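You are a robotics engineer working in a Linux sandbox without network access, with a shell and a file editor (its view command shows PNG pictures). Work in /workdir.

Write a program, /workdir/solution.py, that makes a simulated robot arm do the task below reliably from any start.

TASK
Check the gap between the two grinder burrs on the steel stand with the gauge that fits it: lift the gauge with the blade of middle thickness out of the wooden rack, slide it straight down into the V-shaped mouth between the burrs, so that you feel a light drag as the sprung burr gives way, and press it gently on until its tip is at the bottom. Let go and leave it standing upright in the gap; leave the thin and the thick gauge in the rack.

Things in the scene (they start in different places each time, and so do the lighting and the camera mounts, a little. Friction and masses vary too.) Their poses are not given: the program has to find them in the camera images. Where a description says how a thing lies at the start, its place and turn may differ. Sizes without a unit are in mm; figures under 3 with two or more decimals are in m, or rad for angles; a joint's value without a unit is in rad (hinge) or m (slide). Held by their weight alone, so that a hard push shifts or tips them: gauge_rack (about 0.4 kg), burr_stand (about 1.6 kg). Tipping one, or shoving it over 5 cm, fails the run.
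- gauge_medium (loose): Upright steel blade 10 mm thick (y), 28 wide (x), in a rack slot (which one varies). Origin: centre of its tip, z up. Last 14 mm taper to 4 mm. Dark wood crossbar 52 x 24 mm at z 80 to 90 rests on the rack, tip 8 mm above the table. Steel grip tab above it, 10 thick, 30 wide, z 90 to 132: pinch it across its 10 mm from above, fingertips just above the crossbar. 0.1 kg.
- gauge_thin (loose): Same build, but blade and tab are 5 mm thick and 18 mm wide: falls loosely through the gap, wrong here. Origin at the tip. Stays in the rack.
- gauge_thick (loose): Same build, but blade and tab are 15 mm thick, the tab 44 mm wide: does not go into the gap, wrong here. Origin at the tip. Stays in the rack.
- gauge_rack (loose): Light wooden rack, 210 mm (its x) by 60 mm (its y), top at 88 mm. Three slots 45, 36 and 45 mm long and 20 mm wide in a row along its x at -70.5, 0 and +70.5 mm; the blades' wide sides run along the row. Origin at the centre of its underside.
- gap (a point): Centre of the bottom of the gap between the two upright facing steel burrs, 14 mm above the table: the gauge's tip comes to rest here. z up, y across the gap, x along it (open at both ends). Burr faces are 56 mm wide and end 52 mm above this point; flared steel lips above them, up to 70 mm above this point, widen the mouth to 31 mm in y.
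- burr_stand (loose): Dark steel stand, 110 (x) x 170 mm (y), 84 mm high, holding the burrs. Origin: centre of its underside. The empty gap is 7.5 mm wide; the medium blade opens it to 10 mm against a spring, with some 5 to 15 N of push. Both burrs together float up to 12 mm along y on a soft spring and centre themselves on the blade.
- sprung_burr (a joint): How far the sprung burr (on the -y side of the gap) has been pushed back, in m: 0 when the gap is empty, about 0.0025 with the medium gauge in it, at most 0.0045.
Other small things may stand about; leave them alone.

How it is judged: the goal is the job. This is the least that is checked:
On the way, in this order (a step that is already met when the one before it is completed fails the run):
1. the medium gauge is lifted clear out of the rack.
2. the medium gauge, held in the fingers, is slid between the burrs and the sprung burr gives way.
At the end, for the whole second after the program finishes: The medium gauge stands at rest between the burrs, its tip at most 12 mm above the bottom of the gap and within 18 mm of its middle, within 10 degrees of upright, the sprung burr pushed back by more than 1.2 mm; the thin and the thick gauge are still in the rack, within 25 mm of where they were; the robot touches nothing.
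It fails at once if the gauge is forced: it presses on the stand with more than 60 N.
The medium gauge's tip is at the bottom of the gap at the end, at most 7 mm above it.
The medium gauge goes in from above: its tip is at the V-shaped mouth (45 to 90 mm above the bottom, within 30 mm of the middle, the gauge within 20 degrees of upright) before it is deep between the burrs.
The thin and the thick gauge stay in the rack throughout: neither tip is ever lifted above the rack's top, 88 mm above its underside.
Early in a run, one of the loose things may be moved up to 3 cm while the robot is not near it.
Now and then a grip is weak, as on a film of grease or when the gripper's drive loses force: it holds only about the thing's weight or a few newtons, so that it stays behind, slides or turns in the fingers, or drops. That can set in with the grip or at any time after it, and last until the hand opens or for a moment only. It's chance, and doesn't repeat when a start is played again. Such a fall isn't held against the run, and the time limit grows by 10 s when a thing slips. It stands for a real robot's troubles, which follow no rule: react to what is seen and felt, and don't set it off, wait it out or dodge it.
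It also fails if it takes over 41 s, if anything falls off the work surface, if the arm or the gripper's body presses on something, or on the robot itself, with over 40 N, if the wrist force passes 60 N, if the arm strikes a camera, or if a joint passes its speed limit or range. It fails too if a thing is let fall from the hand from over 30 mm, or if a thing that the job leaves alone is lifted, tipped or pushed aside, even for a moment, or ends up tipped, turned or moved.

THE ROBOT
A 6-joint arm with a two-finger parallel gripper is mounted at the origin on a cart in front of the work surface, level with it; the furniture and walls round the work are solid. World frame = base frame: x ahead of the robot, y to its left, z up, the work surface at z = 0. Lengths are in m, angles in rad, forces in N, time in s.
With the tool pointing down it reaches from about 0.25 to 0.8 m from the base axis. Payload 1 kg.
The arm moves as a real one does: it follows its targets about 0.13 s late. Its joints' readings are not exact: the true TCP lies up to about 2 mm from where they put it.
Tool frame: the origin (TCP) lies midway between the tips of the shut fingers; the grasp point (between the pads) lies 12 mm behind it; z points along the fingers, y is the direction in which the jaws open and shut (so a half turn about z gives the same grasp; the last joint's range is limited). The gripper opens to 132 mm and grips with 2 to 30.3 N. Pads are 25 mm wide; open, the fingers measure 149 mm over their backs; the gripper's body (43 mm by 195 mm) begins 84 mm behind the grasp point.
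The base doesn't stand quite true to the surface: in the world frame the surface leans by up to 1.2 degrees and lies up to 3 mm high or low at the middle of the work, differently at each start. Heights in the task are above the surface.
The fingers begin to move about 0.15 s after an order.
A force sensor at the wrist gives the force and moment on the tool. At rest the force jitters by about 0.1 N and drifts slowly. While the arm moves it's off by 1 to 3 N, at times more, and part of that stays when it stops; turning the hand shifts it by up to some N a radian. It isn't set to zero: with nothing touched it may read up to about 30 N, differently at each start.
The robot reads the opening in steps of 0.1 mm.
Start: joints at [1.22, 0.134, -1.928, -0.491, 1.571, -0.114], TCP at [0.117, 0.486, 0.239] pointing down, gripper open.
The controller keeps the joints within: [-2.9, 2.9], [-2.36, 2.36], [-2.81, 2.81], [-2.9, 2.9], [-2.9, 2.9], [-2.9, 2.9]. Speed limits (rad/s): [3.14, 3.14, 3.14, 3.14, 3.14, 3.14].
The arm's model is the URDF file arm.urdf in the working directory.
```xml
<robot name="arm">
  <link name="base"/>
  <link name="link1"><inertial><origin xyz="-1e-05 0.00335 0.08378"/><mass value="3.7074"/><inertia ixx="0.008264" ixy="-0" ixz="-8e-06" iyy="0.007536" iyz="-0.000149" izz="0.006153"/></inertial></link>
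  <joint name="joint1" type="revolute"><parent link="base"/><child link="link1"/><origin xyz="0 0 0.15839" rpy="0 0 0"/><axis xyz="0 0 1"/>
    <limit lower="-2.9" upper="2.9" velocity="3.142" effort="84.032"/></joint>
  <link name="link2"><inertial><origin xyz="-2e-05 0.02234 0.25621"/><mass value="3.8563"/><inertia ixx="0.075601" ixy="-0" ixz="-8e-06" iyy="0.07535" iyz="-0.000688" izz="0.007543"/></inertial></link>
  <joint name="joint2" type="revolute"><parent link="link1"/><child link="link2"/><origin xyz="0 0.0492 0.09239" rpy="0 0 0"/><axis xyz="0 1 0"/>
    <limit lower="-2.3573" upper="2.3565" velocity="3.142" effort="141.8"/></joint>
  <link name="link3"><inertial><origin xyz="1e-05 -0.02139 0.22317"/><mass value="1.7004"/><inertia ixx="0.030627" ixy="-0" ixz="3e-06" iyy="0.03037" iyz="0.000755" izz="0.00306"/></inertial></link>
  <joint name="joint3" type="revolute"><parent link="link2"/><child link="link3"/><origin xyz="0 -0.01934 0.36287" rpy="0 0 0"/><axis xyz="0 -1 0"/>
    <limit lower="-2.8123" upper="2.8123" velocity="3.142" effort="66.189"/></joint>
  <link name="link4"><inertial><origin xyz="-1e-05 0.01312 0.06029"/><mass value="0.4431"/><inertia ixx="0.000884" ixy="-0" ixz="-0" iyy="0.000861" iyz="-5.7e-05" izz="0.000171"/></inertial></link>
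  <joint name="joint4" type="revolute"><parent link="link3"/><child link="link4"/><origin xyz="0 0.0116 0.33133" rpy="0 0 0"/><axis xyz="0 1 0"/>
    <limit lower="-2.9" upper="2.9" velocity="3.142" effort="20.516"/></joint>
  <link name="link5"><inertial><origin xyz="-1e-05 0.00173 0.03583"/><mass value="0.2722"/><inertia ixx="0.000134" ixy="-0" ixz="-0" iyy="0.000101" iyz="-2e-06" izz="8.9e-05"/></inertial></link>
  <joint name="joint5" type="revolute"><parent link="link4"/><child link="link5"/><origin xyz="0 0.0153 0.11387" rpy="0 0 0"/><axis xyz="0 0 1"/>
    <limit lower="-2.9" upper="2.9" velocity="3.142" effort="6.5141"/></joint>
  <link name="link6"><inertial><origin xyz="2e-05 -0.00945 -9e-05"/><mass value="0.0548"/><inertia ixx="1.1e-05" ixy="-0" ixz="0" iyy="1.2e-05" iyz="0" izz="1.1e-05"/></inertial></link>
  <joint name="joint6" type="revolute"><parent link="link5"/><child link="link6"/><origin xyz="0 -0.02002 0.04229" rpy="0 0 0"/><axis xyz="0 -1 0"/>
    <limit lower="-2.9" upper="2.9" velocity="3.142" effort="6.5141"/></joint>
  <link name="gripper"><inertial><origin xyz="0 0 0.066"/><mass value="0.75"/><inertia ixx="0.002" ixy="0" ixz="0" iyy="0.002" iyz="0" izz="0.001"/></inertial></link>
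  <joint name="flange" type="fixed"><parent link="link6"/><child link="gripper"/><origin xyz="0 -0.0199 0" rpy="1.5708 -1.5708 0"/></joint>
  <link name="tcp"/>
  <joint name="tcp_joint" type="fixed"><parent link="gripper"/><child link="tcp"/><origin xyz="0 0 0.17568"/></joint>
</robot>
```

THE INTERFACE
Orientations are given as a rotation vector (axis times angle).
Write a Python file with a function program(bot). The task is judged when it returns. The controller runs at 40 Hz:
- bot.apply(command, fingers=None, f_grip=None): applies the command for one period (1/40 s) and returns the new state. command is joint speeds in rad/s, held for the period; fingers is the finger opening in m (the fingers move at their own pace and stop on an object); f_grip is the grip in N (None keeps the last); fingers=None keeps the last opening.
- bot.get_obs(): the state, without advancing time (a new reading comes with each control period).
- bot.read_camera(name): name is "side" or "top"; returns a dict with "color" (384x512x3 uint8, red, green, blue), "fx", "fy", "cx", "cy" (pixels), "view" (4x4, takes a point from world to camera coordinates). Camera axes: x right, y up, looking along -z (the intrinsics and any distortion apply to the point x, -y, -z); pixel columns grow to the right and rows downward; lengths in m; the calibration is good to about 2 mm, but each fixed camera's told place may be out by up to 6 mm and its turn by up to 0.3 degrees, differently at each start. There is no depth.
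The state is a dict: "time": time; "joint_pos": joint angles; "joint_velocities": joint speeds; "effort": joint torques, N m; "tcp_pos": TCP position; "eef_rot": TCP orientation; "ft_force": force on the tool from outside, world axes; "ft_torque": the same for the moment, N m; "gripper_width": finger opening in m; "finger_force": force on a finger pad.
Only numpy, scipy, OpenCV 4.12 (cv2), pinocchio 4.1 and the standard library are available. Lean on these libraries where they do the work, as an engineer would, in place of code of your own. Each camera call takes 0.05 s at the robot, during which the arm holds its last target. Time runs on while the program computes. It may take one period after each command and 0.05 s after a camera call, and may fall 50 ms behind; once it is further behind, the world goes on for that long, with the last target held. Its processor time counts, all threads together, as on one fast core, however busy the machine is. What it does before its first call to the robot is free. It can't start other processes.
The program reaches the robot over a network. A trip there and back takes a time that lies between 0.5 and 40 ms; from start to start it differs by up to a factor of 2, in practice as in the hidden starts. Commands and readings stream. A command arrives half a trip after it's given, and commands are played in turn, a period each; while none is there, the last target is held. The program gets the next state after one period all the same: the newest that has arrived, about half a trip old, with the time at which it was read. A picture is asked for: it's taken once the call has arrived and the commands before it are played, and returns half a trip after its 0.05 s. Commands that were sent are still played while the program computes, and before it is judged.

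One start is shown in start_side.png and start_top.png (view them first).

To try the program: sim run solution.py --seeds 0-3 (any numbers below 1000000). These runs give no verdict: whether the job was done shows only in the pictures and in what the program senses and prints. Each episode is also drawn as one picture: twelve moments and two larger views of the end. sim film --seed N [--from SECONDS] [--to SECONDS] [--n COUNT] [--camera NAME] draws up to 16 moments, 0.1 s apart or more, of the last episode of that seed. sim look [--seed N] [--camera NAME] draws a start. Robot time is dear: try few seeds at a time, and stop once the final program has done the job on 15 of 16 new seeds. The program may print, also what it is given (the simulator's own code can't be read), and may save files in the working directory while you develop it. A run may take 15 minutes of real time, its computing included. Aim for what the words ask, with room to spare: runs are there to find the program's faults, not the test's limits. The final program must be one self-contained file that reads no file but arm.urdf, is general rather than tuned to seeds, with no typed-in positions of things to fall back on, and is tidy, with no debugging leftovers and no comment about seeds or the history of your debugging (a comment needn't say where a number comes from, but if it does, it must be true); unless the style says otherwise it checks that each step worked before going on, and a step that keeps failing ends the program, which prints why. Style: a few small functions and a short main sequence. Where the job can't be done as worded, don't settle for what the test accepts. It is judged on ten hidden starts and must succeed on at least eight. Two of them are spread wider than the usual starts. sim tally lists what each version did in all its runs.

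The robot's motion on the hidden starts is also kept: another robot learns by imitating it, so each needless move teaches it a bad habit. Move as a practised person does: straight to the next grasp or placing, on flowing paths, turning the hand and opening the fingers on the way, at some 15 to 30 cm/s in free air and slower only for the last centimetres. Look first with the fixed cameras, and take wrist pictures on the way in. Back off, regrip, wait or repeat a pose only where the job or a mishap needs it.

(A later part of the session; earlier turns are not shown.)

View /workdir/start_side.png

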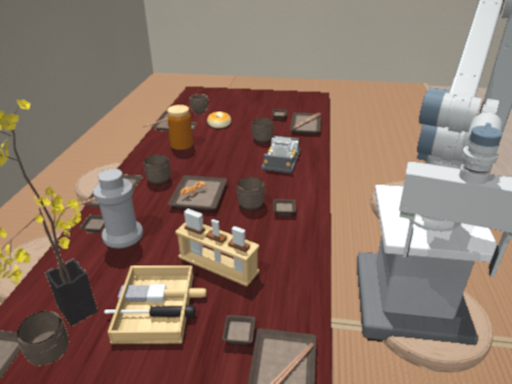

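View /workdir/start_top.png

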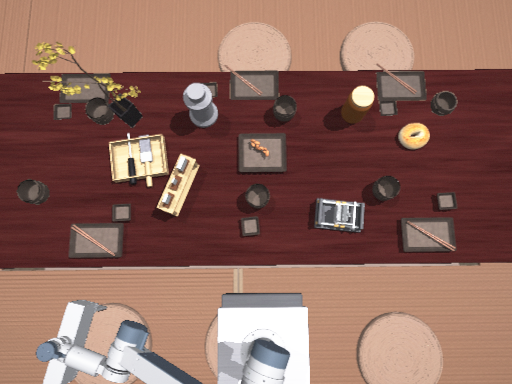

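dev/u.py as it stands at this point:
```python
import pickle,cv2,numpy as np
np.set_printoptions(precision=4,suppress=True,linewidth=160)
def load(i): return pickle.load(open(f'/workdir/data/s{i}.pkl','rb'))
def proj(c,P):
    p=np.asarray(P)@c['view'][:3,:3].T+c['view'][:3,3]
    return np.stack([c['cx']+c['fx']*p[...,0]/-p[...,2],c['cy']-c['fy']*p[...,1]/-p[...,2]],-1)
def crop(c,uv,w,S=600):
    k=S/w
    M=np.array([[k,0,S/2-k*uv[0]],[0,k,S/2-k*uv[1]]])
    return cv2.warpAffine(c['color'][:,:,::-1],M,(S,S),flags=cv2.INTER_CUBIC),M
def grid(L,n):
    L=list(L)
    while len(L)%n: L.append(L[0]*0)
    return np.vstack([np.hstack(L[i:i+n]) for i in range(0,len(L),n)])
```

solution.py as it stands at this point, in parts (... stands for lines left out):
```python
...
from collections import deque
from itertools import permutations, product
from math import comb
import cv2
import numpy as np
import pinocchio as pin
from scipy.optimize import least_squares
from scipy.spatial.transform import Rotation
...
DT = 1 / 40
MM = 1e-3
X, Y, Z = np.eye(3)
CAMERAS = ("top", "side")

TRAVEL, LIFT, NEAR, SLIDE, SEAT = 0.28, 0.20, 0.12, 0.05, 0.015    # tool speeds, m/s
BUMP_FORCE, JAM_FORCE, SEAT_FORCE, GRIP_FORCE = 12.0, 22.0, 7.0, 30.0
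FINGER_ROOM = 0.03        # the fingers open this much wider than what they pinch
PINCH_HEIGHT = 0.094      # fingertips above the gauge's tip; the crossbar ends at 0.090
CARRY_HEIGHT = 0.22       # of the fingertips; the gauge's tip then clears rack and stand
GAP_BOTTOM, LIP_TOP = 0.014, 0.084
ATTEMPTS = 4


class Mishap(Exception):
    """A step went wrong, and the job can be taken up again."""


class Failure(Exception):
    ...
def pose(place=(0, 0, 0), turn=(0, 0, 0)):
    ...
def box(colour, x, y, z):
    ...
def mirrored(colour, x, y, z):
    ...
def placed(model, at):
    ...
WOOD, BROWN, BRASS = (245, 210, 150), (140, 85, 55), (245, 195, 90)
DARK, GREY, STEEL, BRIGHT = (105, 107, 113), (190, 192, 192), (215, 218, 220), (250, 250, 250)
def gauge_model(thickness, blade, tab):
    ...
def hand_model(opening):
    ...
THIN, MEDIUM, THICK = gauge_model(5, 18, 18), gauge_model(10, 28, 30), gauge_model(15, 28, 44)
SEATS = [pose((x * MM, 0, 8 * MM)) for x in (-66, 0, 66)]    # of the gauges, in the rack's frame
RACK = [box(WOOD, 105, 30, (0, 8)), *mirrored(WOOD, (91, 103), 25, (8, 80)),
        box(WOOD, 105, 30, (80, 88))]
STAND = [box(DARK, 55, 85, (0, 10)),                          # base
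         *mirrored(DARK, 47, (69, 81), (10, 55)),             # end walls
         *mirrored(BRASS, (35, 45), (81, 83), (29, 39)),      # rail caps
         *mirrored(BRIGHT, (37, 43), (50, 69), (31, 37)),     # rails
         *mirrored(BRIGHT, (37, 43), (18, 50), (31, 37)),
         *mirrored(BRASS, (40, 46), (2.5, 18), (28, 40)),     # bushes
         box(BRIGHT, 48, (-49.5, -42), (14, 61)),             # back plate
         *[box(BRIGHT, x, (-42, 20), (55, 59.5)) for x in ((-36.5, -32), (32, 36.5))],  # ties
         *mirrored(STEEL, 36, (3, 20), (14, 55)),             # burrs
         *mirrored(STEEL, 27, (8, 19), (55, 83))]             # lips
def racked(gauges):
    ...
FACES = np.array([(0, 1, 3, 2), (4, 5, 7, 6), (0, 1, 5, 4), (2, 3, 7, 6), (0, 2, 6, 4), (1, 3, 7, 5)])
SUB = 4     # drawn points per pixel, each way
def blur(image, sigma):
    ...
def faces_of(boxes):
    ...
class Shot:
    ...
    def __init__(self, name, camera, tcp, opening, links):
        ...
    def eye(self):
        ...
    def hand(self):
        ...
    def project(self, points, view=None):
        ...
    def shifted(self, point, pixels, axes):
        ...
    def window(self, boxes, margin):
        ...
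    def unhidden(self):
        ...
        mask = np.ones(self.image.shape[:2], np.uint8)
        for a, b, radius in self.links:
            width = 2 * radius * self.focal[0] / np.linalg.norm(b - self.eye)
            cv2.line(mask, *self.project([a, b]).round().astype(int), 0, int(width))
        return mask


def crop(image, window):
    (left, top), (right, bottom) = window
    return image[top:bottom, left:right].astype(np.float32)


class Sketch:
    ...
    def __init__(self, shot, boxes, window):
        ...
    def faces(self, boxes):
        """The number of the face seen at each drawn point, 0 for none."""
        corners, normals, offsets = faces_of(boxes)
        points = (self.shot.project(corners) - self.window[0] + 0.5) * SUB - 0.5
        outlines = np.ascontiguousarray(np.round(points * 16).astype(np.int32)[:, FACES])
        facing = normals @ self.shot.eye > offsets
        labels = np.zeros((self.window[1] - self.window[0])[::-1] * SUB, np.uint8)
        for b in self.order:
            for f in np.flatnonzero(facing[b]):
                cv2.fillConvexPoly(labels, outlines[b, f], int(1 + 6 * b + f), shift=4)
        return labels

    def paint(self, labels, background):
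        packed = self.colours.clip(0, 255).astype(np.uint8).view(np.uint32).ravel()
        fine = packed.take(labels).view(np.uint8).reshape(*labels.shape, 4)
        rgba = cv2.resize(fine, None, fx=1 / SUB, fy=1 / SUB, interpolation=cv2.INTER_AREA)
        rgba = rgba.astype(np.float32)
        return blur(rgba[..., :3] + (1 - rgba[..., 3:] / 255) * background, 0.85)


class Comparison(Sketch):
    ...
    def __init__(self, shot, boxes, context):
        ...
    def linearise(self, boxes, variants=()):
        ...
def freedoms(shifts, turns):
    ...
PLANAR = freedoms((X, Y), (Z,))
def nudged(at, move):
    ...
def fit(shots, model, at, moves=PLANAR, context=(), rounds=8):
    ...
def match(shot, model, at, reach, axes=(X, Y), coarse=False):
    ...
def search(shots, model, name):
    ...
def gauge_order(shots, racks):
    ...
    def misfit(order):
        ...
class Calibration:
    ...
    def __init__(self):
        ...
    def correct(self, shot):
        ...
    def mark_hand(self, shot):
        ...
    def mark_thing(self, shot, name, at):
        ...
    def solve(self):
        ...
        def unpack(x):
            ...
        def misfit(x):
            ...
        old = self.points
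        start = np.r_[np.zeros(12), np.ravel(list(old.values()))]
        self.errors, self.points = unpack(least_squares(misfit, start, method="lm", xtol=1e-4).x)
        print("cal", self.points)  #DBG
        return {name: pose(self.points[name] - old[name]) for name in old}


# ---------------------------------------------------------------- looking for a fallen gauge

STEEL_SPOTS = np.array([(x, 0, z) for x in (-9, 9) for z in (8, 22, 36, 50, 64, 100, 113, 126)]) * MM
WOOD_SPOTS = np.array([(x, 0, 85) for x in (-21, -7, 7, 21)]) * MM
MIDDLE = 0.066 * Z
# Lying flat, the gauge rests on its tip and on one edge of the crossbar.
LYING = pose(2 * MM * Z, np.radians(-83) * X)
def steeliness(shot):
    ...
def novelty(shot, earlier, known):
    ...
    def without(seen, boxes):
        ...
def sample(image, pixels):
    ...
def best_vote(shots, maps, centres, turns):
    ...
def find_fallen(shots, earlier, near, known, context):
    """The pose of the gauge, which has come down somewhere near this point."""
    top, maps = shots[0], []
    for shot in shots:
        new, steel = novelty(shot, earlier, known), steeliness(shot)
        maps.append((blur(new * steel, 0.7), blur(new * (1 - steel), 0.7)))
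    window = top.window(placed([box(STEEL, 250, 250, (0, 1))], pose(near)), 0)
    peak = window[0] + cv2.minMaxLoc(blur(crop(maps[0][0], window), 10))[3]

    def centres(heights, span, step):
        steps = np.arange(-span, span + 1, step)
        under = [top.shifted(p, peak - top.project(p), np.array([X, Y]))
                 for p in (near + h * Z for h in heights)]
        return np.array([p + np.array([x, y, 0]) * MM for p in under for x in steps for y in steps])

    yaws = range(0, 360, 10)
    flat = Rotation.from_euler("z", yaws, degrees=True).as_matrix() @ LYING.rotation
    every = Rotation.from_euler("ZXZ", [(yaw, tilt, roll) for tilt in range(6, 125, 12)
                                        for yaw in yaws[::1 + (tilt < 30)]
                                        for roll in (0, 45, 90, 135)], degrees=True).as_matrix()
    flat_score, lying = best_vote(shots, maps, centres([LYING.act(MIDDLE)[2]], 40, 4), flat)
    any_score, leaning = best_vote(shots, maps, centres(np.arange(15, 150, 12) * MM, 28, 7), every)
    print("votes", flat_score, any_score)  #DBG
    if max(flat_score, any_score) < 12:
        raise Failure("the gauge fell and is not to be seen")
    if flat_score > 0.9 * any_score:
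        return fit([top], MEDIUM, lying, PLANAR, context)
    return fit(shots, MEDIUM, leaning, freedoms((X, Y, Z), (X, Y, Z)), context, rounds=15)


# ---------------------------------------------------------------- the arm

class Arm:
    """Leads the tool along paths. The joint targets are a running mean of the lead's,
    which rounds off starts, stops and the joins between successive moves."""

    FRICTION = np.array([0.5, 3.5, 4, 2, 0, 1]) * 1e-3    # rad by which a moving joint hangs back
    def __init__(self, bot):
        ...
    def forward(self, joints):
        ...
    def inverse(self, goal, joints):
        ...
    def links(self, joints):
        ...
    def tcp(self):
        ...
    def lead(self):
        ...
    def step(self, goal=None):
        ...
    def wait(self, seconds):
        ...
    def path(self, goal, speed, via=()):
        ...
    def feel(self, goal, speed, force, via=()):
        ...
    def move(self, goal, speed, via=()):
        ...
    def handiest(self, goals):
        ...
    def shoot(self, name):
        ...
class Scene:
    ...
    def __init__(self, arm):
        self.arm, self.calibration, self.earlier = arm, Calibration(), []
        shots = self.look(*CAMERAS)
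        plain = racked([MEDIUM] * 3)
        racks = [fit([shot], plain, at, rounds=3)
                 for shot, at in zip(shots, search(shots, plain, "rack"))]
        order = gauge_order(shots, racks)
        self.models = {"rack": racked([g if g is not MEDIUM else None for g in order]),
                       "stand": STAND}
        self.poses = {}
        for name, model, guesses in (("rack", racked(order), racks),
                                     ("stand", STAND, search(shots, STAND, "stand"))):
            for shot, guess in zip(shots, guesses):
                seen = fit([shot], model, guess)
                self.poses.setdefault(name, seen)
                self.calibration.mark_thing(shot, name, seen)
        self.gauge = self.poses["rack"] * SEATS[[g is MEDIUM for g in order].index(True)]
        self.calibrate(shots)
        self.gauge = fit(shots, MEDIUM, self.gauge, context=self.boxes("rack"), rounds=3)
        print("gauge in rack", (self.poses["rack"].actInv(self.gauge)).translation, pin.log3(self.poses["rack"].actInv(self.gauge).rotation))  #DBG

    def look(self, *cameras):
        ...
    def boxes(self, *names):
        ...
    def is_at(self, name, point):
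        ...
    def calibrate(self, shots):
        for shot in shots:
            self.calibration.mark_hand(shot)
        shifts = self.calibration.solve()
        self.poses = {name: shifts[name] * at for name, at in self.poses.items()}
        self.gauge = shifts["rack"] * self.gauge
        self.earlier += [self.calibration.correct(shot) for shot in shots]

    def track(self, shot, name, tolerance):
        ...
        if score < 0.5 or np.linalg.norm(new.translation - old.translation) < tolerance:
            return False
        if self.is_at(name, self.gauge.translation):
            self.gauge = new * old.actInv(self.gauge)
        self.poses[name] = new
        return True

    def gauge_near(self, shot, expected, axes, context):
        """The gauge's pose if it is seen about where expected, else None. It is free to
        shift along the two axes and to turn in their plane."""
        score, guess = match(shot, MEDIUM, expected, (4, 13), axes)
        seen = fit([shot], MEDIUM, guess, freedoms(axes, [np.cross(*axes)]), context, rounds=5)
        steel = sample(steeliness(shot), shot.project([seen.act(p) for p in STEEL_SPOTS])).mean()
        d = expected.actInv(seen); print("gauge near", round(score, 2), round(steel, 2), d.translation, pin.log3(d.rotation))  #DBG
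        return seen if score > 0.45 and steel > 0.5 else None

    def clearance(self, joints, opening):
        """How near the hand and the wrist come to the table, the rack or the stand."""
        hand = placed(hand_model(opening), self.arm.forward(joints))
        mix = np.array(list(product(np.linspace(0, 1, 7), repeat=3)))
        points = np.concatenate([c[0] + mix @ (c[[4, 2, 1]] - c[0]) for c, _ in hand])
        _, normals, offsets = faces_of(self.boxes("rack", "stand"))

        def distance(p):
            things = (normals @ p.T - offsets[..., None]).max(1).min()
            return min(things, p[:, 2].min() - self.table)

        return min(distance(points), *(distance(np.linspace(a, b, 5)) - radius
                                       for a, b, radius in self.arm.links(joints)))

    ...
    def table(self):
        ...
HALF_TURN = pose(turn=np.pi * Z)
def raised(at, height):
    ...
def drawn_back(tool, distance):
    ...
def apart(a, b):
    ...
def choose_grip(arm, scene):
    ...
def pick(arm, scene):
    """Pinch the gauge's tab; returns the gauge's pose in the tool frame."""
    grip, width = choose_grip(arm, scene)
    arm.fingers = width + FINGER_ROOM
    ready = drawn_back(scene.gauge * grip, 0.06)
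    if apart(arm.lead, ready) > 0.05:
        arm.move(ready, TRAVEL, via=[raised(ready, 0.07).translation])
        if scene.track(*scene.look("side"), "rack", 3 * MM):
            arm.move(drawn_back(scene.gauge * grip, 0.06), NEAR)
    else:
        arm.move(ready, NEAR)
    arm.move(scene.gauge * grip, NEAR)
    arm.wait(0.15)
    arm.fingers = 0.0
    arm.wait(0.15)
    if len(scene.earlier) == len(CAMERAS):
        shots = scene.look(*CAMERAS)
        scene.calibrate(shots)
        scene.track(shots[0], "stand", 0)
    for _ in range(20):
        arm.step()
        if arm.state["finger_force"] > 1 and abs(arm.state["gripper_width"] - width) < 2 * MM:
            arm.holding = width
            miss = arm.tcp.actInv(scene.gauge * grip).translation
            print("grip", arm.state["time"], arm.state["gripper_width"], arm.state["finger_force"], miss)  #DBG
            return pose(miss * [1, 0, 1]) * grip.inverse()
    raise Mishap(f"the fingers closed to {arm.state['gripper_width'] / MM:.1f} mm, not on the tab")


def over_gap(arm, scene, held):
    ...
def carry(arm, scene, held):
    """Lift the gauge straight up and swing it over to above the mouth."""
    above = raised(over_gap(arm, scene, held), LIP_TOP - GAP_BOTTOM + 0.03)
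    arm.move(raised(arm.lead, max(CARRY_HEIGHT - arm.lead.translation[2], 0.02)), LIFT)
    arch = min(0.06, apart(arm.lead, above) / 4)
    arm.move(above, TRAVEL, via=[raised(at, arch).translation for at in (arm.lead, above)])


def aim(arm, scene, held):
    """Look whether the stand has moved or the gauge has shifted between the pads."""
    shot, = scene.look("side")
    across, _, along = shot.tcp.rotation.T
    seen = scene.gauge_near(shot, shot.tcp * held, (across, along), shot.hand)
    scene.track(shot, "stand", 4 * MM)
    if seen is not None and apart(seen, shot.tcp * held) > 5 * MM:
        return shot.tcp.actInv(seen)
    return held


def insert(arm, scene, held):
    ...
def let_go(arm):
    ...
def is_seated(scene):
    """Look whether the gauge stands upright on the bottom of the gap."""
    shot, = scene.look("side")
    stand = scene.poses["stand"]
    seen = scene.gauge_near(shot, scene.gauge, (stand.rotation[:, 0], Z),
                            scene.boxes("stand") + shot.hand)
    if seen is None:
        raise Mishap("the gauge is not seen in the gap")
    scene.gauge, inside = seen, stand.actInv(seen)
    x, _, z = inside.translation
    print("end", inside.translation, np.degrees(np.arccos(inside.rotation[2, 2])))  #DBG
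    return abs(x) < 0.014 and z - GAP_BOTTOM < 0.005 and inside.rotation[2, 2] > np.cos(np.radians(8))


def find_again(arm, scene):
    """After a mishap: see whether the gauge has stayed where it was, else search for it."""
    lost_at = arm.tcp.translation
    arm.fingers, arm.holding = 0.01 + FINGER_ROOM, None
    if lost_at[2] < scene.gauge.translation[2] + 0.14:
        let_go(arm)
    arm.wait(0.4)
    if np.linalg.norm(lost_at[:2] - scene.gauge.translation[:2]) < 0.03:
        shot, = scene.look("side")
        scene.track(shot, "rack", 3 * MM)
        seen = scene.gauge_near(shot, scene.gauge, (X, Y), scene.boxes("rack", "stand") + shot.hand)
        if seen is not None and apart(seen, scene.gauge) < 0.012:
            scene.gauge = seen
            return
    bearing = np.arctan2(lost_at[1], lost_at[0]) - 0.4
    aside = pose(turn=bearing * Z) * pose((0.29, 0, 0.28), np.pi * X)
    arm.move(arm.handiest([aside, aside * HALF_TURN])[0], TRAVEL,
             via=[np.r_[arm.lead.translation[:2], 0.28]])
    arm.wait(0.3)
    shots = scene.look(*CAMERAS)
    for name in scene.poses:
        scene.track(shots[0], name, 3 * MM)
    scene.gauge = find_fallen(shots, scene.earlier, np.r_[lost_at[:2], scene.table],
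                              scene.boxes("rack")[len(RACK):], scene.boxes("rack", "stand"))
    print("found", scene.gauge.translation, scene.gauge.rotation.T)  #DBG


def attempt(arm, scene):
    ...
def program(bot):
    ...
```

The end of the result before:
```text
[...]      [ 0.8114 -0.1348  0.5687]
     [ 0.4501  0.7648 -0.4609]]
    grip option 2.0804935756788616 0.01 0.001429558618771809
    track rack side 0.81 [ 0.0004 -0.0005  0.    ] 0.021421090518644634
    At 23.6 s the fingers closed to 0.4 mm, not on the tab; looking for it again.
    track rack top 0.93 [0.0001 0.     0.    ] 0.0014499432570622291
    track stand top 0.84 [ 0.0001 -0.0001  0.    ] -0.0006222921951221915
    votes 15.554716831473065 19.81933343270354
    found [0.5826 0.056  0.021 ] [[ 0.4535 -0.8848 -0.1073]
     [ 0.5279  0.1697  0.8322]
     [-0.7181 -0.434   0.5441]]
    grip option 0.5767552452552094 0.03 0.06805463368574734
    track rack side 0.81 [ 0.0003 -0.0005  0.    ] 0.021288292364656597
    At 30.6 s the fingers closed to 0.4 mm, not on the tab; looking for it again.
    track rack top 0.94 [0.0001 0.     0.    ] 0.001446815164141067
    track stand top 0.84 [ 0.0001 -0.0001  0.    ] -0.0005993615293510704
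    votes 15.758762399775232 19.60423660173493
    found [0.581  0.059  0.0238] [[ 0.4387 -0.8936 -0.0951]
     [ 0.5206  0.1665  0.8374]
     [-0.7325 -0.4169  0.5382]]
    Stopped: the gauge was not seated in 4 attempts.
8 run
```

```bash
cd /workdir/dev; cat > v1.py <<'E'
from u import *
L=[]
for s in (2,3,4,7):
    log,pics=pickle.load(open(f'../data/r{s}.pkl','rb'))
    print([(n,round(a['time'],1)) for n,c,a,b in pics])
    p=pics[6][2]['tcp_pos']*[1,1,0]+[0,0,.11]
    for k in (5,6,8,9): L.append(crop(pics[k][1],proj(pics[k][1],p+[0,0,.05*(k==5)]),90,450)[0])
cv2.imwrite('../z.png',grid(L,4))
E
python v1.py; cd ..; sim film --seed 6 --from 2.5 --to 6.25 --n 16 --camera top
```

View /workdir/z.png

```text
[('top', 0.0), ('side', 0.1), ('side', 2.6), ('top', 3.4), ('side', 3.5), ('side', 6.4), ('side', 9.5), ('side', 10.0), ('top', 11.5), ('side', 11.6), ('side', 13.4), ('top', 17.4), ('side', 17.5), ('side', 19.3)]
[('top', 0.0), ('side', 0.1), ('side', 2.6), ('top', 3.5), ('side', 3.6), ('side', 5.9), ('side', 9.2), ('side', 9.7), ('top', 11.4), ('side', 11.5), ('side', 14.4), ('top', 19.5), ('side', 19.6), ('side', 22.6), ('top', 27.8), ('side', 27.9), ('side', 30.9), ('top', 36.0), ('side', 36.0)]
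[('top', 0.0), ('side', 0.1), ('side', 2.1), ('top', 3.0), ('side', 3.1), ('side', 5.4), ('side', 8.7), ('side', 9.1), ('top', 10.8), ('side', 10.8), ('side', 13.6), ('top', 18.5), ('side', 18.6), ('side', 21.3), ('top', 26.2), ('side', 26.2), ('side', 28.9), ('top', 33.8), ('side', 33.9)]
[('top', 0.0), ('side', 0.1), ('side', 2.1), ('top', 3.0), ('side', 3.0), ('side', 5.6), ('side', 8.9), ('side', 9.3), ('top', 10.8), ('side', 10.8)]
picture: /workdir/pics/part_1_6.png
```

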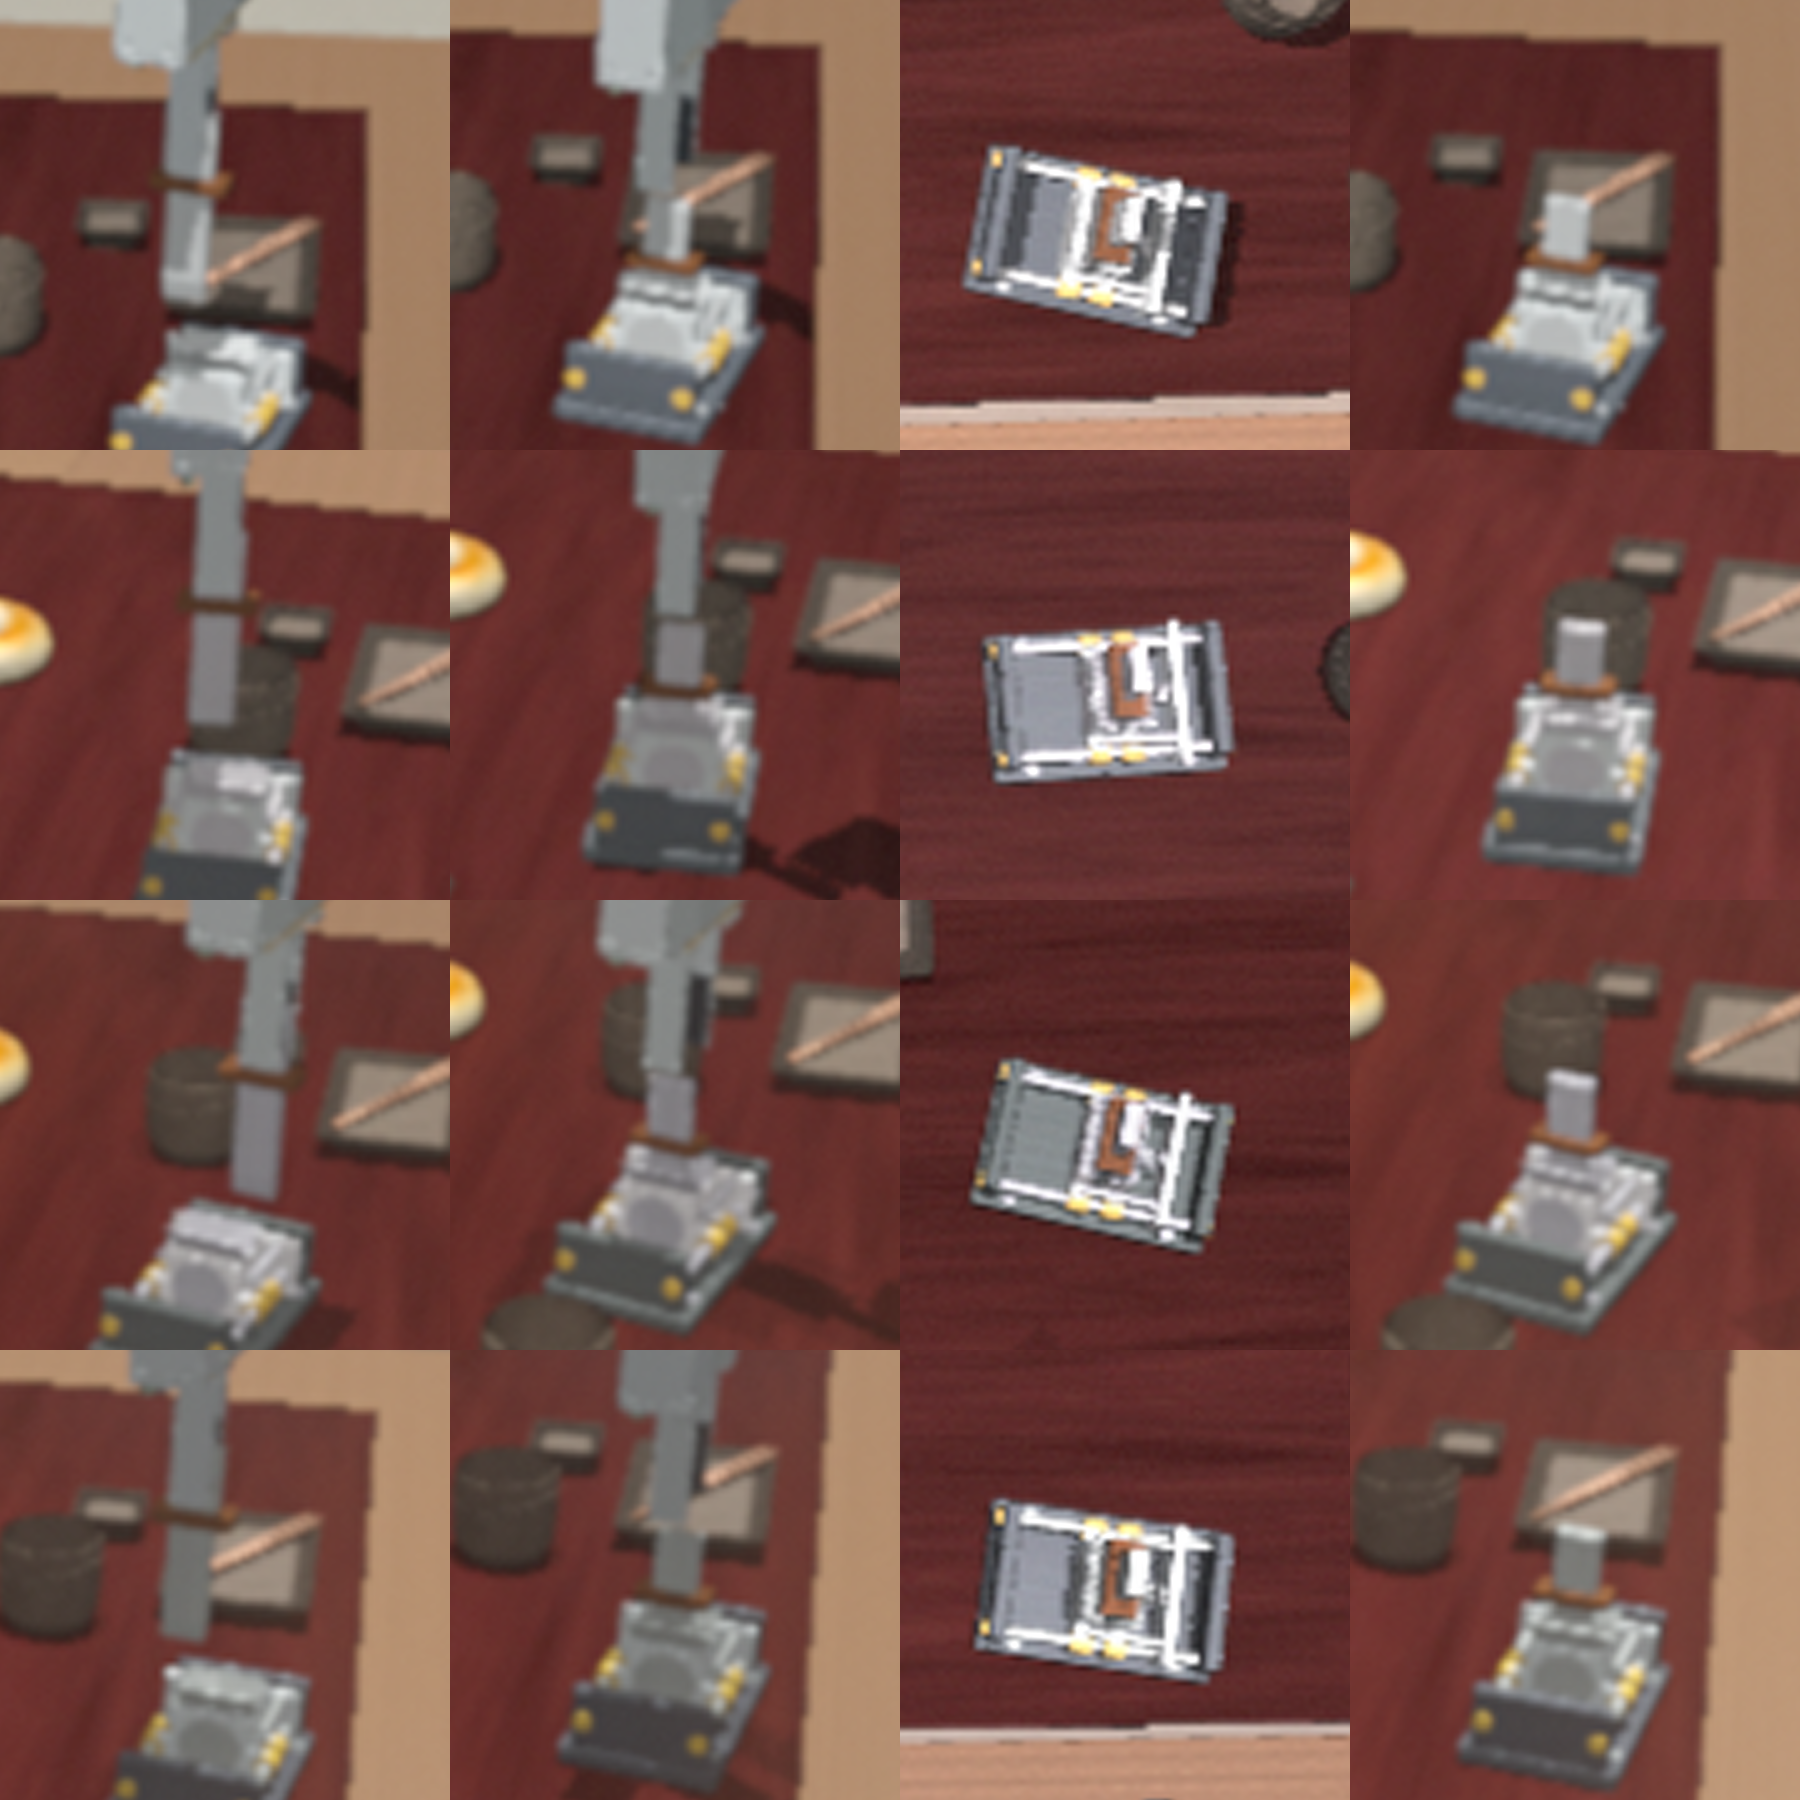

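View /workdir/pics/part_1_6.png

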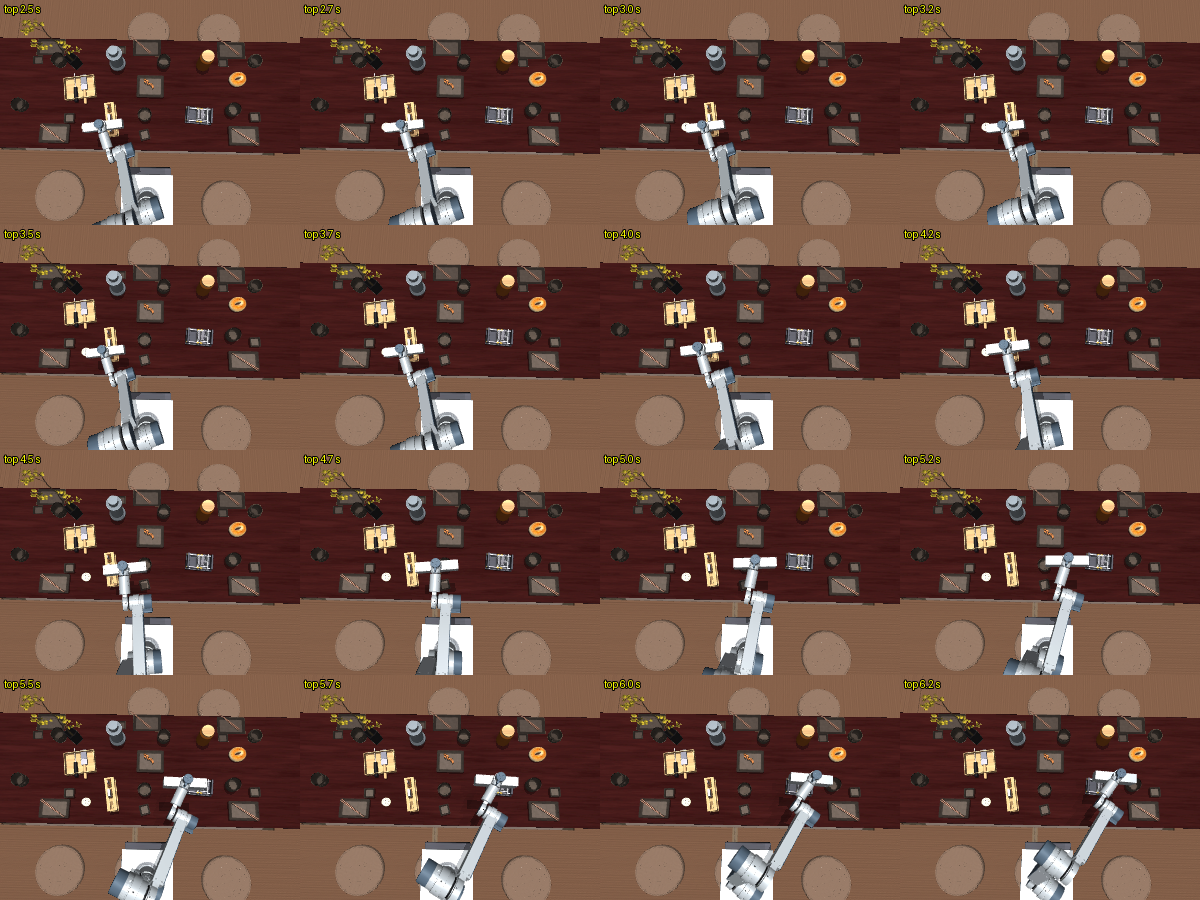

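```bash
cd /workdir; python - <<'E'
s=open('solution.py').read()
a=s.index('# ---------------------------------------------------------------- looking for a fallen gauge')
b=s.index('# ---------------------------------------------------------------- the arm')
s=s[:a]+'''# ---------------------------------------------------------------- spotting the gauge

def unlike(image, colour):
    """0 to 1 for each pixel: how far it is from the colour, be that in light or in shade."""
    colour = np.asarray(colour, np.float32)
    light = (image * colour).sum(-1) / ((colour * colour).sum(-1) + 1)
    return np.minimum(np.linalg.norm(image - light.clip(0.45, 1.2)[..., None] * colour, axis=-1) / 40, 1)


class Evidence:
    """Where a picture looks more like the gauge than like the scene without the gauge."""

    MIDDLE = 0.066 * Z
    SPOTS = np.array([(x, 0, z) for z in (6, 20, 34, 48, 62, 73) for x in (-10, 0, 10)]
                     + [(x, y, 85) for y in (-8, 8) for x in (-21, -7, 7, 21)]
                     + [(x, 0, z) for z in (98, 112, 126) for x in (-10, 0, 10)]) * MM - MIDDLE
    PART = np.repeat([0, 1, 2], [18, 8, 9])    # blade, crossbar or tab

    def __init__(self, shot, bare, context, centres):
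        self.shot, self.window = shot, shot.window([(centres, None)], 45)
        sketch = Sketch(shot, context, self.window)
        labels = sketch.faces(context)
        image = blur(crop(shot.image, self.window), 0.7)
        without = unlike(image, sketch.paint(labels, crop(bare, self.window)))
        self.gain = np.array([without - unlike(image, colour) for _, colour in MEDIUM])
        self.gain *= crop(shot.unhidden(), self.window)
        self.depth = sketch.depth(labels, context)

    def votes(self, centres, turns):
        """For each place of the gauge's middle and each turn, the area in mm2 that speaks
        for the gauge's being there, less the area that speaks against it."""
        shot, mid, spots = self.shot, centres.mean(0), self.SPOTS @ turns.transpose(0, 2, 1)
        pixels = (shot.project(centres) - self.window[0]).astype(np.float32)[:, None, None] + (
            shot.project(mid + spots) - shot.project(mid)).astype(np.float32)
        column, row = np.moveaxis((pixels + 0.5).astype(np.int32), -1, 0)
        index = row * self.depth.shape[1] + column
        ahead = -shot.view.rotation[2]
        depth = ((centres - shot.eye) @ ahead)[:, None, None] + spots @ ahead
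        visible = depth < self.depth.take(index, mode="clip") + 4 * MM
        sizes = np.array([np.ptp(corners, axis=0) for corners, _ in MEDIUM]) / MM
        sight = (mid - shot.eye) / np.linalg.norm(mid - shot.eye)
        areas = np.abs(sight @ turns) @ (sizes.prod(1) / sizes.T) / np.bincount(self.PART)
        gain = self.gain.take(index + self.PART * self.depth.size, mode="clip")
        return (gain * visible * areas[:, self.PART]).sum(2)


def spread_out(point, axes, *steps):
    """A grid of points round this one: steps in mm along each axis."""
    return point + np.array(list(product(*steps))) @ np.array(axes) * MM


def euler(axes, *angles):
    return Rotation.from_euler(axes, list(product(*angles)), degrees=True).as_matrix()


'''+s[b:]

s=s.replace('''        labels = np.zeros((self.window[1] - self.window[0])[::-1] * SUB, np.uint8)''','''        labels = np.zeros((self.window[1] - self.window[0])[::-1] * SUB, np.uint16)''')
s=s.replace('''    def paint(self, labels, background):''','''    def depth(self, labels, boxes):
        """How far ahead of the camera the drawn face is at each pixel."""
        shot, seen = self.shot, labels[SUB // 2::SUB, SUB // 2::SUB].astype(int) - 1
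        _, normals, offsets = faces_of(boxes)
        normals, offsets = normals.reshape(-1, 3)[seen], offsets.ravel()[seen]
        pixels = np.dstack(np.indices(seen.shape)[::-1]) + self.window[0]
        rays = np.dstack([(pixels - shot.centre) / shot.focal, -np.ones(seen.shape)])
        depth = (offsets - normals @ shot.eye) / (rays @ shot.view.rotation * normals).sum(2)
        return np.where(seen < 0, np.inf, depth)

    def paint(self, labels, background):''')
s=s.replace('''def crop(image, window):''','''def painted_out(shot, boxes):
    """The picture with these boxes replaced by the colour of the table round them."""
    window = shot.window(boxes, 6)
    image, drawn = shot.image.copy(), Sketch(shot, boxes, window).faces(boxes)[::SUB, ::SUB]
    covered = cv2.dilate(drawn, np.ones((5, 5))) > 0
    part = image[window[0, 1]:window[1, 1], window[0, 0]:window[1, 0]]
    part[covered] = np.median(part[~covered], axis=0)
    return image


def crop(image, window):''')

s=s.replace("self.arm, self.calibration, self.earlier = arm, Calibration(), []","self.arm, self.calibration = arm, Calibration()")
s=s.replace("        self.earlier += [self.calibration.correct(shot) for shot in shots]\n","        for shot in shots:\n            self.calibration.correct(shot)\n")
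s=s.replace('''context=self.boxes("rack"), rounds=3)
''','''context=self.boxes("rack"), rounds=3)
        things = self.boxes("rack", "stand") + placed(MEDIUM, self.gauge)
        self.bare = {shot.name: painted_out(shot, things) for shot in shots}
''')
a=s.index('    def gauge_near'); b=s.index('    def clearance')
s=s[:a]+'''    def likeliest(self, shots, centres, turns):
        """The best supported of these places and turns of the gauge: its votes and its pose."""
        context = self.boxes("rack", "stand") + shots[0].hand
        views = [Evidence(shot, self.bare[shot.name], context, centres) for shot in shots]
        votes = np.concatenate([sum(view.votes(some, turns) for view in views)
                                for some in np.array_split(centres, 1 + len(centres) // 50)])
        lowest = centres[:, 2:] + (turns[:, 2] @ Evidence.SPOTS.T).min(1)
        votes[lowest < self.table - 5 * MM] = 0
        c, t = np.unravel_index(votes.argmax(), votes.shape)
        return votes[c, t], pin.SE3(turns[t], centres[c] - turns[t] @ Evidence.MIDDLE)

    def gauge_near(self, shot, expected, axes, spans, twist):
        """The gauge's pose if it is seen about where expected, else None. It may have shifted
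        along two axes by up to `spans` (mm), and turned in their plane by `twist` (degrees)."""
        normal = np.cross(*axes)
        centres = spread_out(expected.act(Evidence.MIDDLE), axes, *(range(-s, s + 1, 3) for s in spans))
        turns = np.array([pin.exp3(np.radians(a) * normal) for a in range(-twist, twist + 1, 5)])
        votes, guess = self.likeliest([shot], centres, turns @ expected.rotation)
        seen = None
        if votes >= ENOUGH_VOTES:
            context = self.boxes("rack", "stand") + shot.hand
            seen = fit([shot], MEDIUM, guess, freedoms(axes, [normal]), context, rounds=4)
        d = expected.actInv(seen or guess); print("gauge near", round(votes), expected.actInv(guess).translation, d.translation, pin.log3(d.rotation))  #DBG
        return seen

    def fallen_gauge(self, shots, near):
        """The gauge's pose, wherever near this point it has come down."""
        top, context = shots[0], self.boxes("rack", "stand")
        around = spread_out(np.r_[near[:2], self.table], (X, Y), (-130, 130), (-130, 130))
        view = Evidence(top, self.bare[top.name], context + top.hand, around)
        peak = view.window[0] + cv2.minMaxLoc(blur(view.gain.max(0).clip(0.3), 8))[3]

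        def in_line(heights, span, step):
            sighted = [top.shifted(p, peak - top.project(p), np.array([X, Y]))
                       for p in around.mean(0) + np.outer(heights, Z) * MM]
            return np.concatenate([spread_out(p, (X, Y), *[range(-span, span + 1, step)] * 2)
                                   for p in sighted])

        in_gap = spread_out(self.poses["stand"].act(Evidence.MIDDLE), self.poses["stand"].rotation.T,
                            range(-20, 21, 4), range(-32, 33, 4), range(14, 67, 4))
        leans = self.poses["stand"].rotation @ euler("XY", range(-32, 33, 8), range(-16, 17, 8))
        # Lying flat, the gauge rests on its tip and on one edge of the crossbar.
        flat = self.likeliest(shots, in_line([10], 40, 4), euler("ZX", range(0, 360, 8), [83]))
        standing = self.likeliest(shots, in_gap, leans)
        askew = self.likeliest(shots, in_line(range(15, 150, 12), 28, 7),
                               euler("ZXZ", range(0, 360, 12), range(6, 125, 12), (0, 45, 90, 135)))
        votes, guess = max(standing, askew, key=lambda vote: vote[0])
        print("votes", flat[0], standing[0], askew[0])  #DBG
        if max(votes, flat[0]) < ENOUGH_VOTES:
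            raise Failure("the gauge fell and is not to be seen")
        if flat[0] > 0.9 * votes:
            return fit([top], MEDIUM, flat[1], PLANAR, context)
        return fit(shots, MEDIUM, guess, freedoms((X, Y, Z), (X, Y, Z)), context, rounds=15)

'''+s[b:]
s=s.replace("ATTEMPTS = 4\n","ENOUGH_VOTES = 400        # mm2 of the gauge that must be seen to believe in it\nATTEMPTS = 4\n")
s=s.replace("scene.gauge_near(shot, shot.tcp * held, (across, along), shot.hand)\n    scene.track(shot, \"stand\", 4 * MM)","scene.gauge_near(shot, shot.tcp * held, (across, along), (18, 36), 20)").replace("    across, _, along = shot.tcp","    scene.track(shot, \"stand\", 4 * MM)\n    across, _, along = shot.tcp")
s=s.replace('''(stand.rotation[:, 0], Z),
                            scene.boxes("stand") + shot.hand)''','''(stand.rotation[:, 0], Z), (12, 48), 10)''')
s=s.replace('''(X, Y), scene.boxes("rack", "stand") + shot.hand)
        if seen is not None and apart(seen, scene.gauge) < 0.012:''','''(X, Y), (9, 6), 5)
        if seen is not None:''')
a=s.index("    scene.gauge = find_fallen"); b=s.index('    print("found"')
s=s[:a]+"    scene.gauge = scene.fallen_gauge(shots, lost_at)\n"+s[b:]
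s=s.replace('''    if len(scene.earlier) == len(CAMERAS):
        shots = scene.look(*CAMERAS)
        scene.calibrate(shots)
        scene.track(shots[0], "stand", 0)
''','''    if scene.is_at("rack", scene.gauge.translation):
        scene.calibrate(scene.look(*CAMERAS))
''')
s=s.replace('''    above = raised(over_gap(arm, scene, held), LIP_TOP - GAP_BOTTOM + 0.03)
    arm.move(raised(arm.lead, max(CARRY_HEIGHT - arm.lead.translation[2], 0.02)), LIFT)
''','''    arm.move(raised(arm.lead, max(CARRY_HEIGHT - arm.lead.translation[2], 0.02)), LIFT)
    scene.track(*scene.look("top"), "stand", 2 * MM)
    above = raised(over_gap(arm, scene, held), LIP_TOP - GAP_BOTTOM + 0.03)
''')
open('solution.py','w').write(s)
E
cat > dev/rp.py <<'E'
import sys,time; sys.path.insert(0,'/workdir')
from u import *
import solution as S, pinocchio as pin
class Replay:
    def __init__(s,pics): s.p=pics; s.k=0; s.o=pics[0][2]
    def get_obs(s): return s.o
    def read_camera(s,n):
        m,c,a,b=s.p[s.k]; assert m==n,(m,n); s.o=b; s.k+=1; return c
def start(fn):
    log,pics=pickle.load(open(fn,'rb')); r=Replay(pics); arm=S.Arm(r)
    pr=S.__dict__.get('print'); S.print=lambda *a:None
    sc=S.Scene(arm)
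    def shot(k):
        r.k=k; arm.state=pics[k][2]; return sc.look(pics[k][0])[0]
    sc.calibrate([shot(3),shot(4)]); del S.print
    return log,pics,arm,sc,shot
def overlay(sh,T,w=100,size=400):
    im,M=crop({'color':sh.image},sh.project(T.act(S.Evidence.MIDDLE)),w,size)
    for C,_ in S.placed(S.MEDIUM,T):
        uv=sh.project(C)@M[:,:2].T+M[:,2]
        cv2.polylines(im,[uv[f].astype(np.int32) for f in S.FACES],True,(0,255,0))
    return im
E
cat > dev/e1.py <<'E'
from rp import *
L=[]
for s in range(2,10):
    print('--',s); log,pics,arm,sc,shot=start(f'../data/r{s}.pkl'); g0=sc.gauge
    sh=shot(2); print('present in slot:',end=' '); sc.gauge_near(sh,g0,(S.X,S.Y),(9,6),5)
    held=shot(4).tcp.actInv(g0); held.translation=held.translation*[1,0,1]
    sh=shot(5); sc.track(sh,'stand',0); t=time.time(); a,_,b=sh.tcp.rotation.T
    print('hand:',end=' ');sc.gauge_near(sh,sh.tcp*held,(a,b),(18,36),20); print(time.time()-t)
    print('hand, wrong guess 25 up, 10deg:',end=' ');sc.gauge_near(sh,sh.tcp*held*S.pose([.005,0,.025],[0,.17,0]),(a,b),(18,36),20)
    print('absent in slot:',end=' '); sc.gauge_near(sh,g0,(S.X,S.Y),(9,6),5)
    st=sc.poses['stand']; g=st*S.pose([0,0,.014])
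    print('absent in gap:',end=' '); sc.gauge_near(sh,g,(st.rotation[:,0],S.Z),(12,12),10)
    t=time.time();print('seated:',end=' '); sc.gauge_near(shot(6),g,(st.rotation[:,0],S.Z),(12,48),10); print(time.time()-t)
    if len(pics)>9:
        shots=[shot(8),shot(9)]; t=time.time(); T=sc.fallen_gauge(shots,g.translation); d=st.actInv(T); print('fallen',d.translation,d.rotation[:,2],d.rotation[:,0],time.time()-t)
E
cd dev; OMP_NUM_THREADS=1 python e1.py
```

```text
-- 2
present in slot: gauge near 2289 [-0.0005  0.003   0.    ] [-0.0001 -0.0001  0.    ] [0.     0.     0.0183]
track stand side 0.92 [0.0145 0.0127 0.    ] -0.002845931250585439
hand: gauge near 2678 [-0.0027  0.     -0.0087] [ 0.0011  0.     -0.0038] [-0.      0.0137  0.    ]
0.055387258529663086
hand, wrong guess 25 up, 10deg: gauge near 2647 [ 0.0013  0.     -0.0282] [ 0.0019  0.     -0.0278] [ 0.     -0.1818 -0.0001]
absent in slot: gauge near -2323 [-0.0099  0.0043  0.    ] [-0.0099  0.0043  0.    ] [ 0.     -0.     -0.0873]
absent in gap: gauge near 804 [0.0005 0.     0.004 ] [-0.001 -0.     0.005] [0.     0.2073 0.    ]
seated: gauge near 1284 [-0.0058 -0.      0.0003] [-0.0037 -0.     -0.0017] [0.     0.0592 0.    ]
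0.06284403800964355
votes 341.720042205125 1978.2255012084483 1108.669682632901
fallen [-0.0006  0.0341  0.0151] [ 0.0458 -0.3966  0.9169] [ 0.9986  0.0432 -0.0311] 4.321110725402832
-- 3
present in slot: gauge near 2405 [0.0002 0.003  0.    ] [0.0002 0.0011 0.    ] [ 0.     -0.     -0.0133]
track stand side 0.92 [ 0.02   -0.0097  0.    ] -0.006446266184287186
hand: gauge near 2187 [ 0.0058  0.     -0.0027] [ 0.0024 -0.      0.0029] [ 0.     -0.0277 -0.    ]
0.050961971282958984
hand, wrong guess 25 up, 10deg: gauge near 2203 [-0.0022  0.     -0.0257] [ 0.0008  0.     -0.0221] [ 0.     -0.1929 -0.    ]
absent in slot: gauge near -1781 [-0.0065 -0.0055  0.    ] [-0.0065 -0.0055  0.    ] [0.     0.     0.0873]
absent in gap: gauge near 470 [0.012 0.    0.009] [0.0132 0.     0.0111] [ 0.     -0.0014  0.    ]
seated: gauge near 1260 [ 0.003 -0.     0.   ] [-0.0021 -0.      0.0002] [-0.      0.0381  0.    ]
0.04909038543701172
votes 1360.2954295099207 1966.4746048379038 2759.1633549402845
fallen [-0.0101  0.0528  0.0466] [0.0315 0.1223 0.992 ] [-0.9984 -0.0429  0.037 ] 4.177823305130005
-- 4
present in slot: gauge near 1996 [ 0.  0. -0.] [-0.0004 -0.0008 -0.    ] [ 0.     -0.     -0.0172]
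track stand side 0.93 [ 0.0187 -0.0089  0.    ] 0.013220227663278317
hand: gauge near 2260 [-0.0027  0.     -0.0027] [ 0.0001  0.     -0.0007] [0.     0.0263 0.0001]
0.05013275146484375
hand, wrong guess 25 up, 10deg: gauge near 2303 [-0.0014  0.0001 -0.0284] [-0.0004  0.     -0.0262] [ 0.     -0.1441 -0.0003]
absent in slot: gauge near -2528 [-0.0089 -0.0012 -0.    ] [-0.0089 -0.0012 -0.    ] [0.     0.     0.0873]
absent in gap: gauge near 636 [-0.0005  0.      0.013 ] [-0.0103  0.      0.0133] [-0.     -0.1345  0.    ]
seated: gauge near 1335 [0.0118 0.     0.0003] [0.0054 0.     0.0002] [-0.     -0.0235  0.    ]
0.047453880310058594
votes 584.665617699398 1517.1387124510436 1823.3985414545937
fallen [-0.0176  0.0655  0.0477] [ 0.2201 -0.7457  0.6288] [ 0.9753  0.1563 -0.1561] 3.988492250442505
-- 5
present in slot: gauge near 1899 [ 0.  0. -0.] [-0.0008 -0.0004 -0.    ] [ 0.     -0.     -0.0441]
track stand side 0.92 [0.0003 0.0002 0.    ] 0.002661825113773073
hand: gauge near 2166 [ 0.003  0.    -0.009] [ 0.0018  0.     -0.0019] [ 0.     -0.0038 -0.    ]
0.05006527900695801
hand, wrong guess 25 up, 10deg: gauge near 2131 [ 0.0018  0.     -0.0311] [ 0.0013  0.     -0.0269] [ 0.0002 -0.1745 -0.0002]
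absent in slot: gauge near -1608 [-0.0095 -0.0007 -0.    ] [-0.0095 -0.0007 -0.    ] [0. 0. 0.]
absent in gap: gauge near 771 [0.    0.    0.006] [0.002  0.     0.0108] [-0.     -0.0083  0.    ]
seated: gauge near 1331 [ 0.     0.    -0.003] [ 0.0038 -0.     -0.0017] [-0.     -0.0214  0.    ]
0.048664093017578125
votes 507.2504481823978 1241.0800786358002 1395.6807464505657
fallen [-0.0175  0.059   0.0486] [-0.032   0.1098  0.9934] [-0.972  -0.2349 -0.0054] 3.9475173950195312
-- 6
present in slot: gauge near 2084 [0. 0. 0.] [ 0.0002 -0.0014  0.    ] [ 0.     -0.     -0.0142]
track stand side 0.96 [ 0.0233 -0.002   0.    ] -0.0006266840009394357
hand: gauge near 2586 [0.0058 0.     0.0003] [-0.0002 -0.      0.0017] [-0.      0.0055  0.    ]
0.04746890068054199
hand, wrong guess 25 up, 10deg: gauge near 2451 [-0.0016  0.     -0.0287] [-0.0018  0.     -0.0242] [ 0.     -0.1564 -0.0001]
absent in slot: gauge near -2324 [-0.0089  0.0013  0.    ] [-0.0089  0.0013  0.    ] [ 0. -0.  0.]
absent in gap: gauge near 488 [-0.0005  0.      0.013 ] [-0.008   0.      0.0126] [-0.     -0.1618  0.    ]
seated: gauge near 1276 [-0.0085  0.      0.04  ] [-0.0044  0.      0.0396] [0.   0.11 0.  ]
0.04784250259399414
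-- 7
present in slot: gauge near 2374 [-0.     0.006 -0.   ] [-0.0016  0.0032 -0.    ] [ 0.     -0.     -0.2163]
track stand side 0.93 [-0.0135 -0.0048  0.    ] 0.0006897940667963066
hand: gauge near 987 [ 0.003  0.    -0.003] [ 0.003   0.     -0.0011] [ 0.     -0.0042 -0.    ]
0.048699378967285156
hand, wrong guess 25 up, 10deg: gauge near 1063 [-0.001   0.     -0.0314] [ 0.0023  0.     -0.0263] [ 0.0001 -0.1677 -0.0001]
absent in slot: gauge near -2462 [ 0.006  0.003 -0.   ] [ 0.006  0.003 -0.   ] [ 0.  0. -0.]
absent in gap: gauge near 124 [0.0005 0.     0.007 ] [0.0005 0.     0.007 ] [-0.      0.1745 -0.    ]
seated: gauge near 1198 [0. 0. 0.] [ 0.002 -0.    -0.   ] [ 0.      0.0042 -0.    ]
0.059494733810424805
votes 1261.1460763697314 2180.7587704219045 2562.0672829153846
fallen [-0.0107  0.0564  0.0439] [-0.0042  0.0278  0.9996] [-0.9824 -0.1866  0.001 ] 4.229450941085815
-- 8
present in slot: gauge near 1993 [-0.0015  0.0026 -0.    ] [-0.002   0.0017 -0.    ] [ 0.     -0.     -0.0735]
track stand side 0.74 [ 0.0167 -0.0006  0.    ] 0.0035551311529584528
hand: gauge near 1961 [ 0.0058  0.     -0.0057] [ 0.0003  0.     -0.0013] [-0.      0.0025  0.    ]
0.05903887748718262
hand, wrong guess 25 up, 10deg: gauge near 1983 [-0.0044  0.     -0.0289] [-0.0004  0.     -0.0266] [ 0.     -0.1621 -0.0001]
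absent in slot: gauge near -2264 [-0.0078 -0.0044 -0.    ] [-0.0078 -0.0044 -0.    ] [ 0.  0. -0.]
absent in gap: gauge near 628 [-0.0028  0.      0.0063] [-0.0018  0.      0.0069] [ 0.      0.0798 -0.    ]
seated: gauge near 1331 [ 0.0088  0.     -0.0027] [ 0.0031  0.     -0.0026] [-0.     -0.0248 -0.    ]
0.059635162353515625
votes 454.82230596552944 2175.4414817097445 1833.96370141021
fallen [-0.0018  0.0554  0.0262] [ 0.0145 -0.4909  0.8711] [ 0.9997  0.0231 -0.0037] 4.578076362609863
-- 9
present in slot: gauge near 2169 [0. 0. 0.] [ 0.     -0.0001  0.    ] [ 0.     -0.     -0.0045]
track stand side 0.95 [0.0193 0.007  0.    ] 0.015372270289021052
hand: gauge near 2357 [ 0.003  0.    -0.   ] [ 0.0007  0.     -0.0005] [-0.      0.0227 -0.    ]
0.04806995391845703
hand, wrong guess 25 up, 10deg: gauge near 2335 [ 0.0037 -0.     -0.0247] [ 0.     -0.     -0.0258] [ 0.0001 -0.1463  0.    ]
absent in slot: gauge near -1578 [-0.0028 -0.0061  0.    ] [-0.0028 -0.0061  0.    ] [ 0.     -0.     -0.0873]
absent in gap: gauge near 645 [ 0.0062 -0.      0.0123] [ 0.0073 -0.      0.013 ] [0.     0.0944 0.    ]
seated: gauge near 1335 [0. 0. 0.] [ 0.0002  0.     -0.0001] [-0.      0.0121 -0.    ]
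0.058927059173583984
votes 99.65678928066154 1155.5626824451247 1241.2357157865215
fallen [-0.009   0.071   0.0534] [ 0.0927 -0.8093  0.5801] [ 0.9952  0.0942 -0.0276] 4.7354559898376465
```

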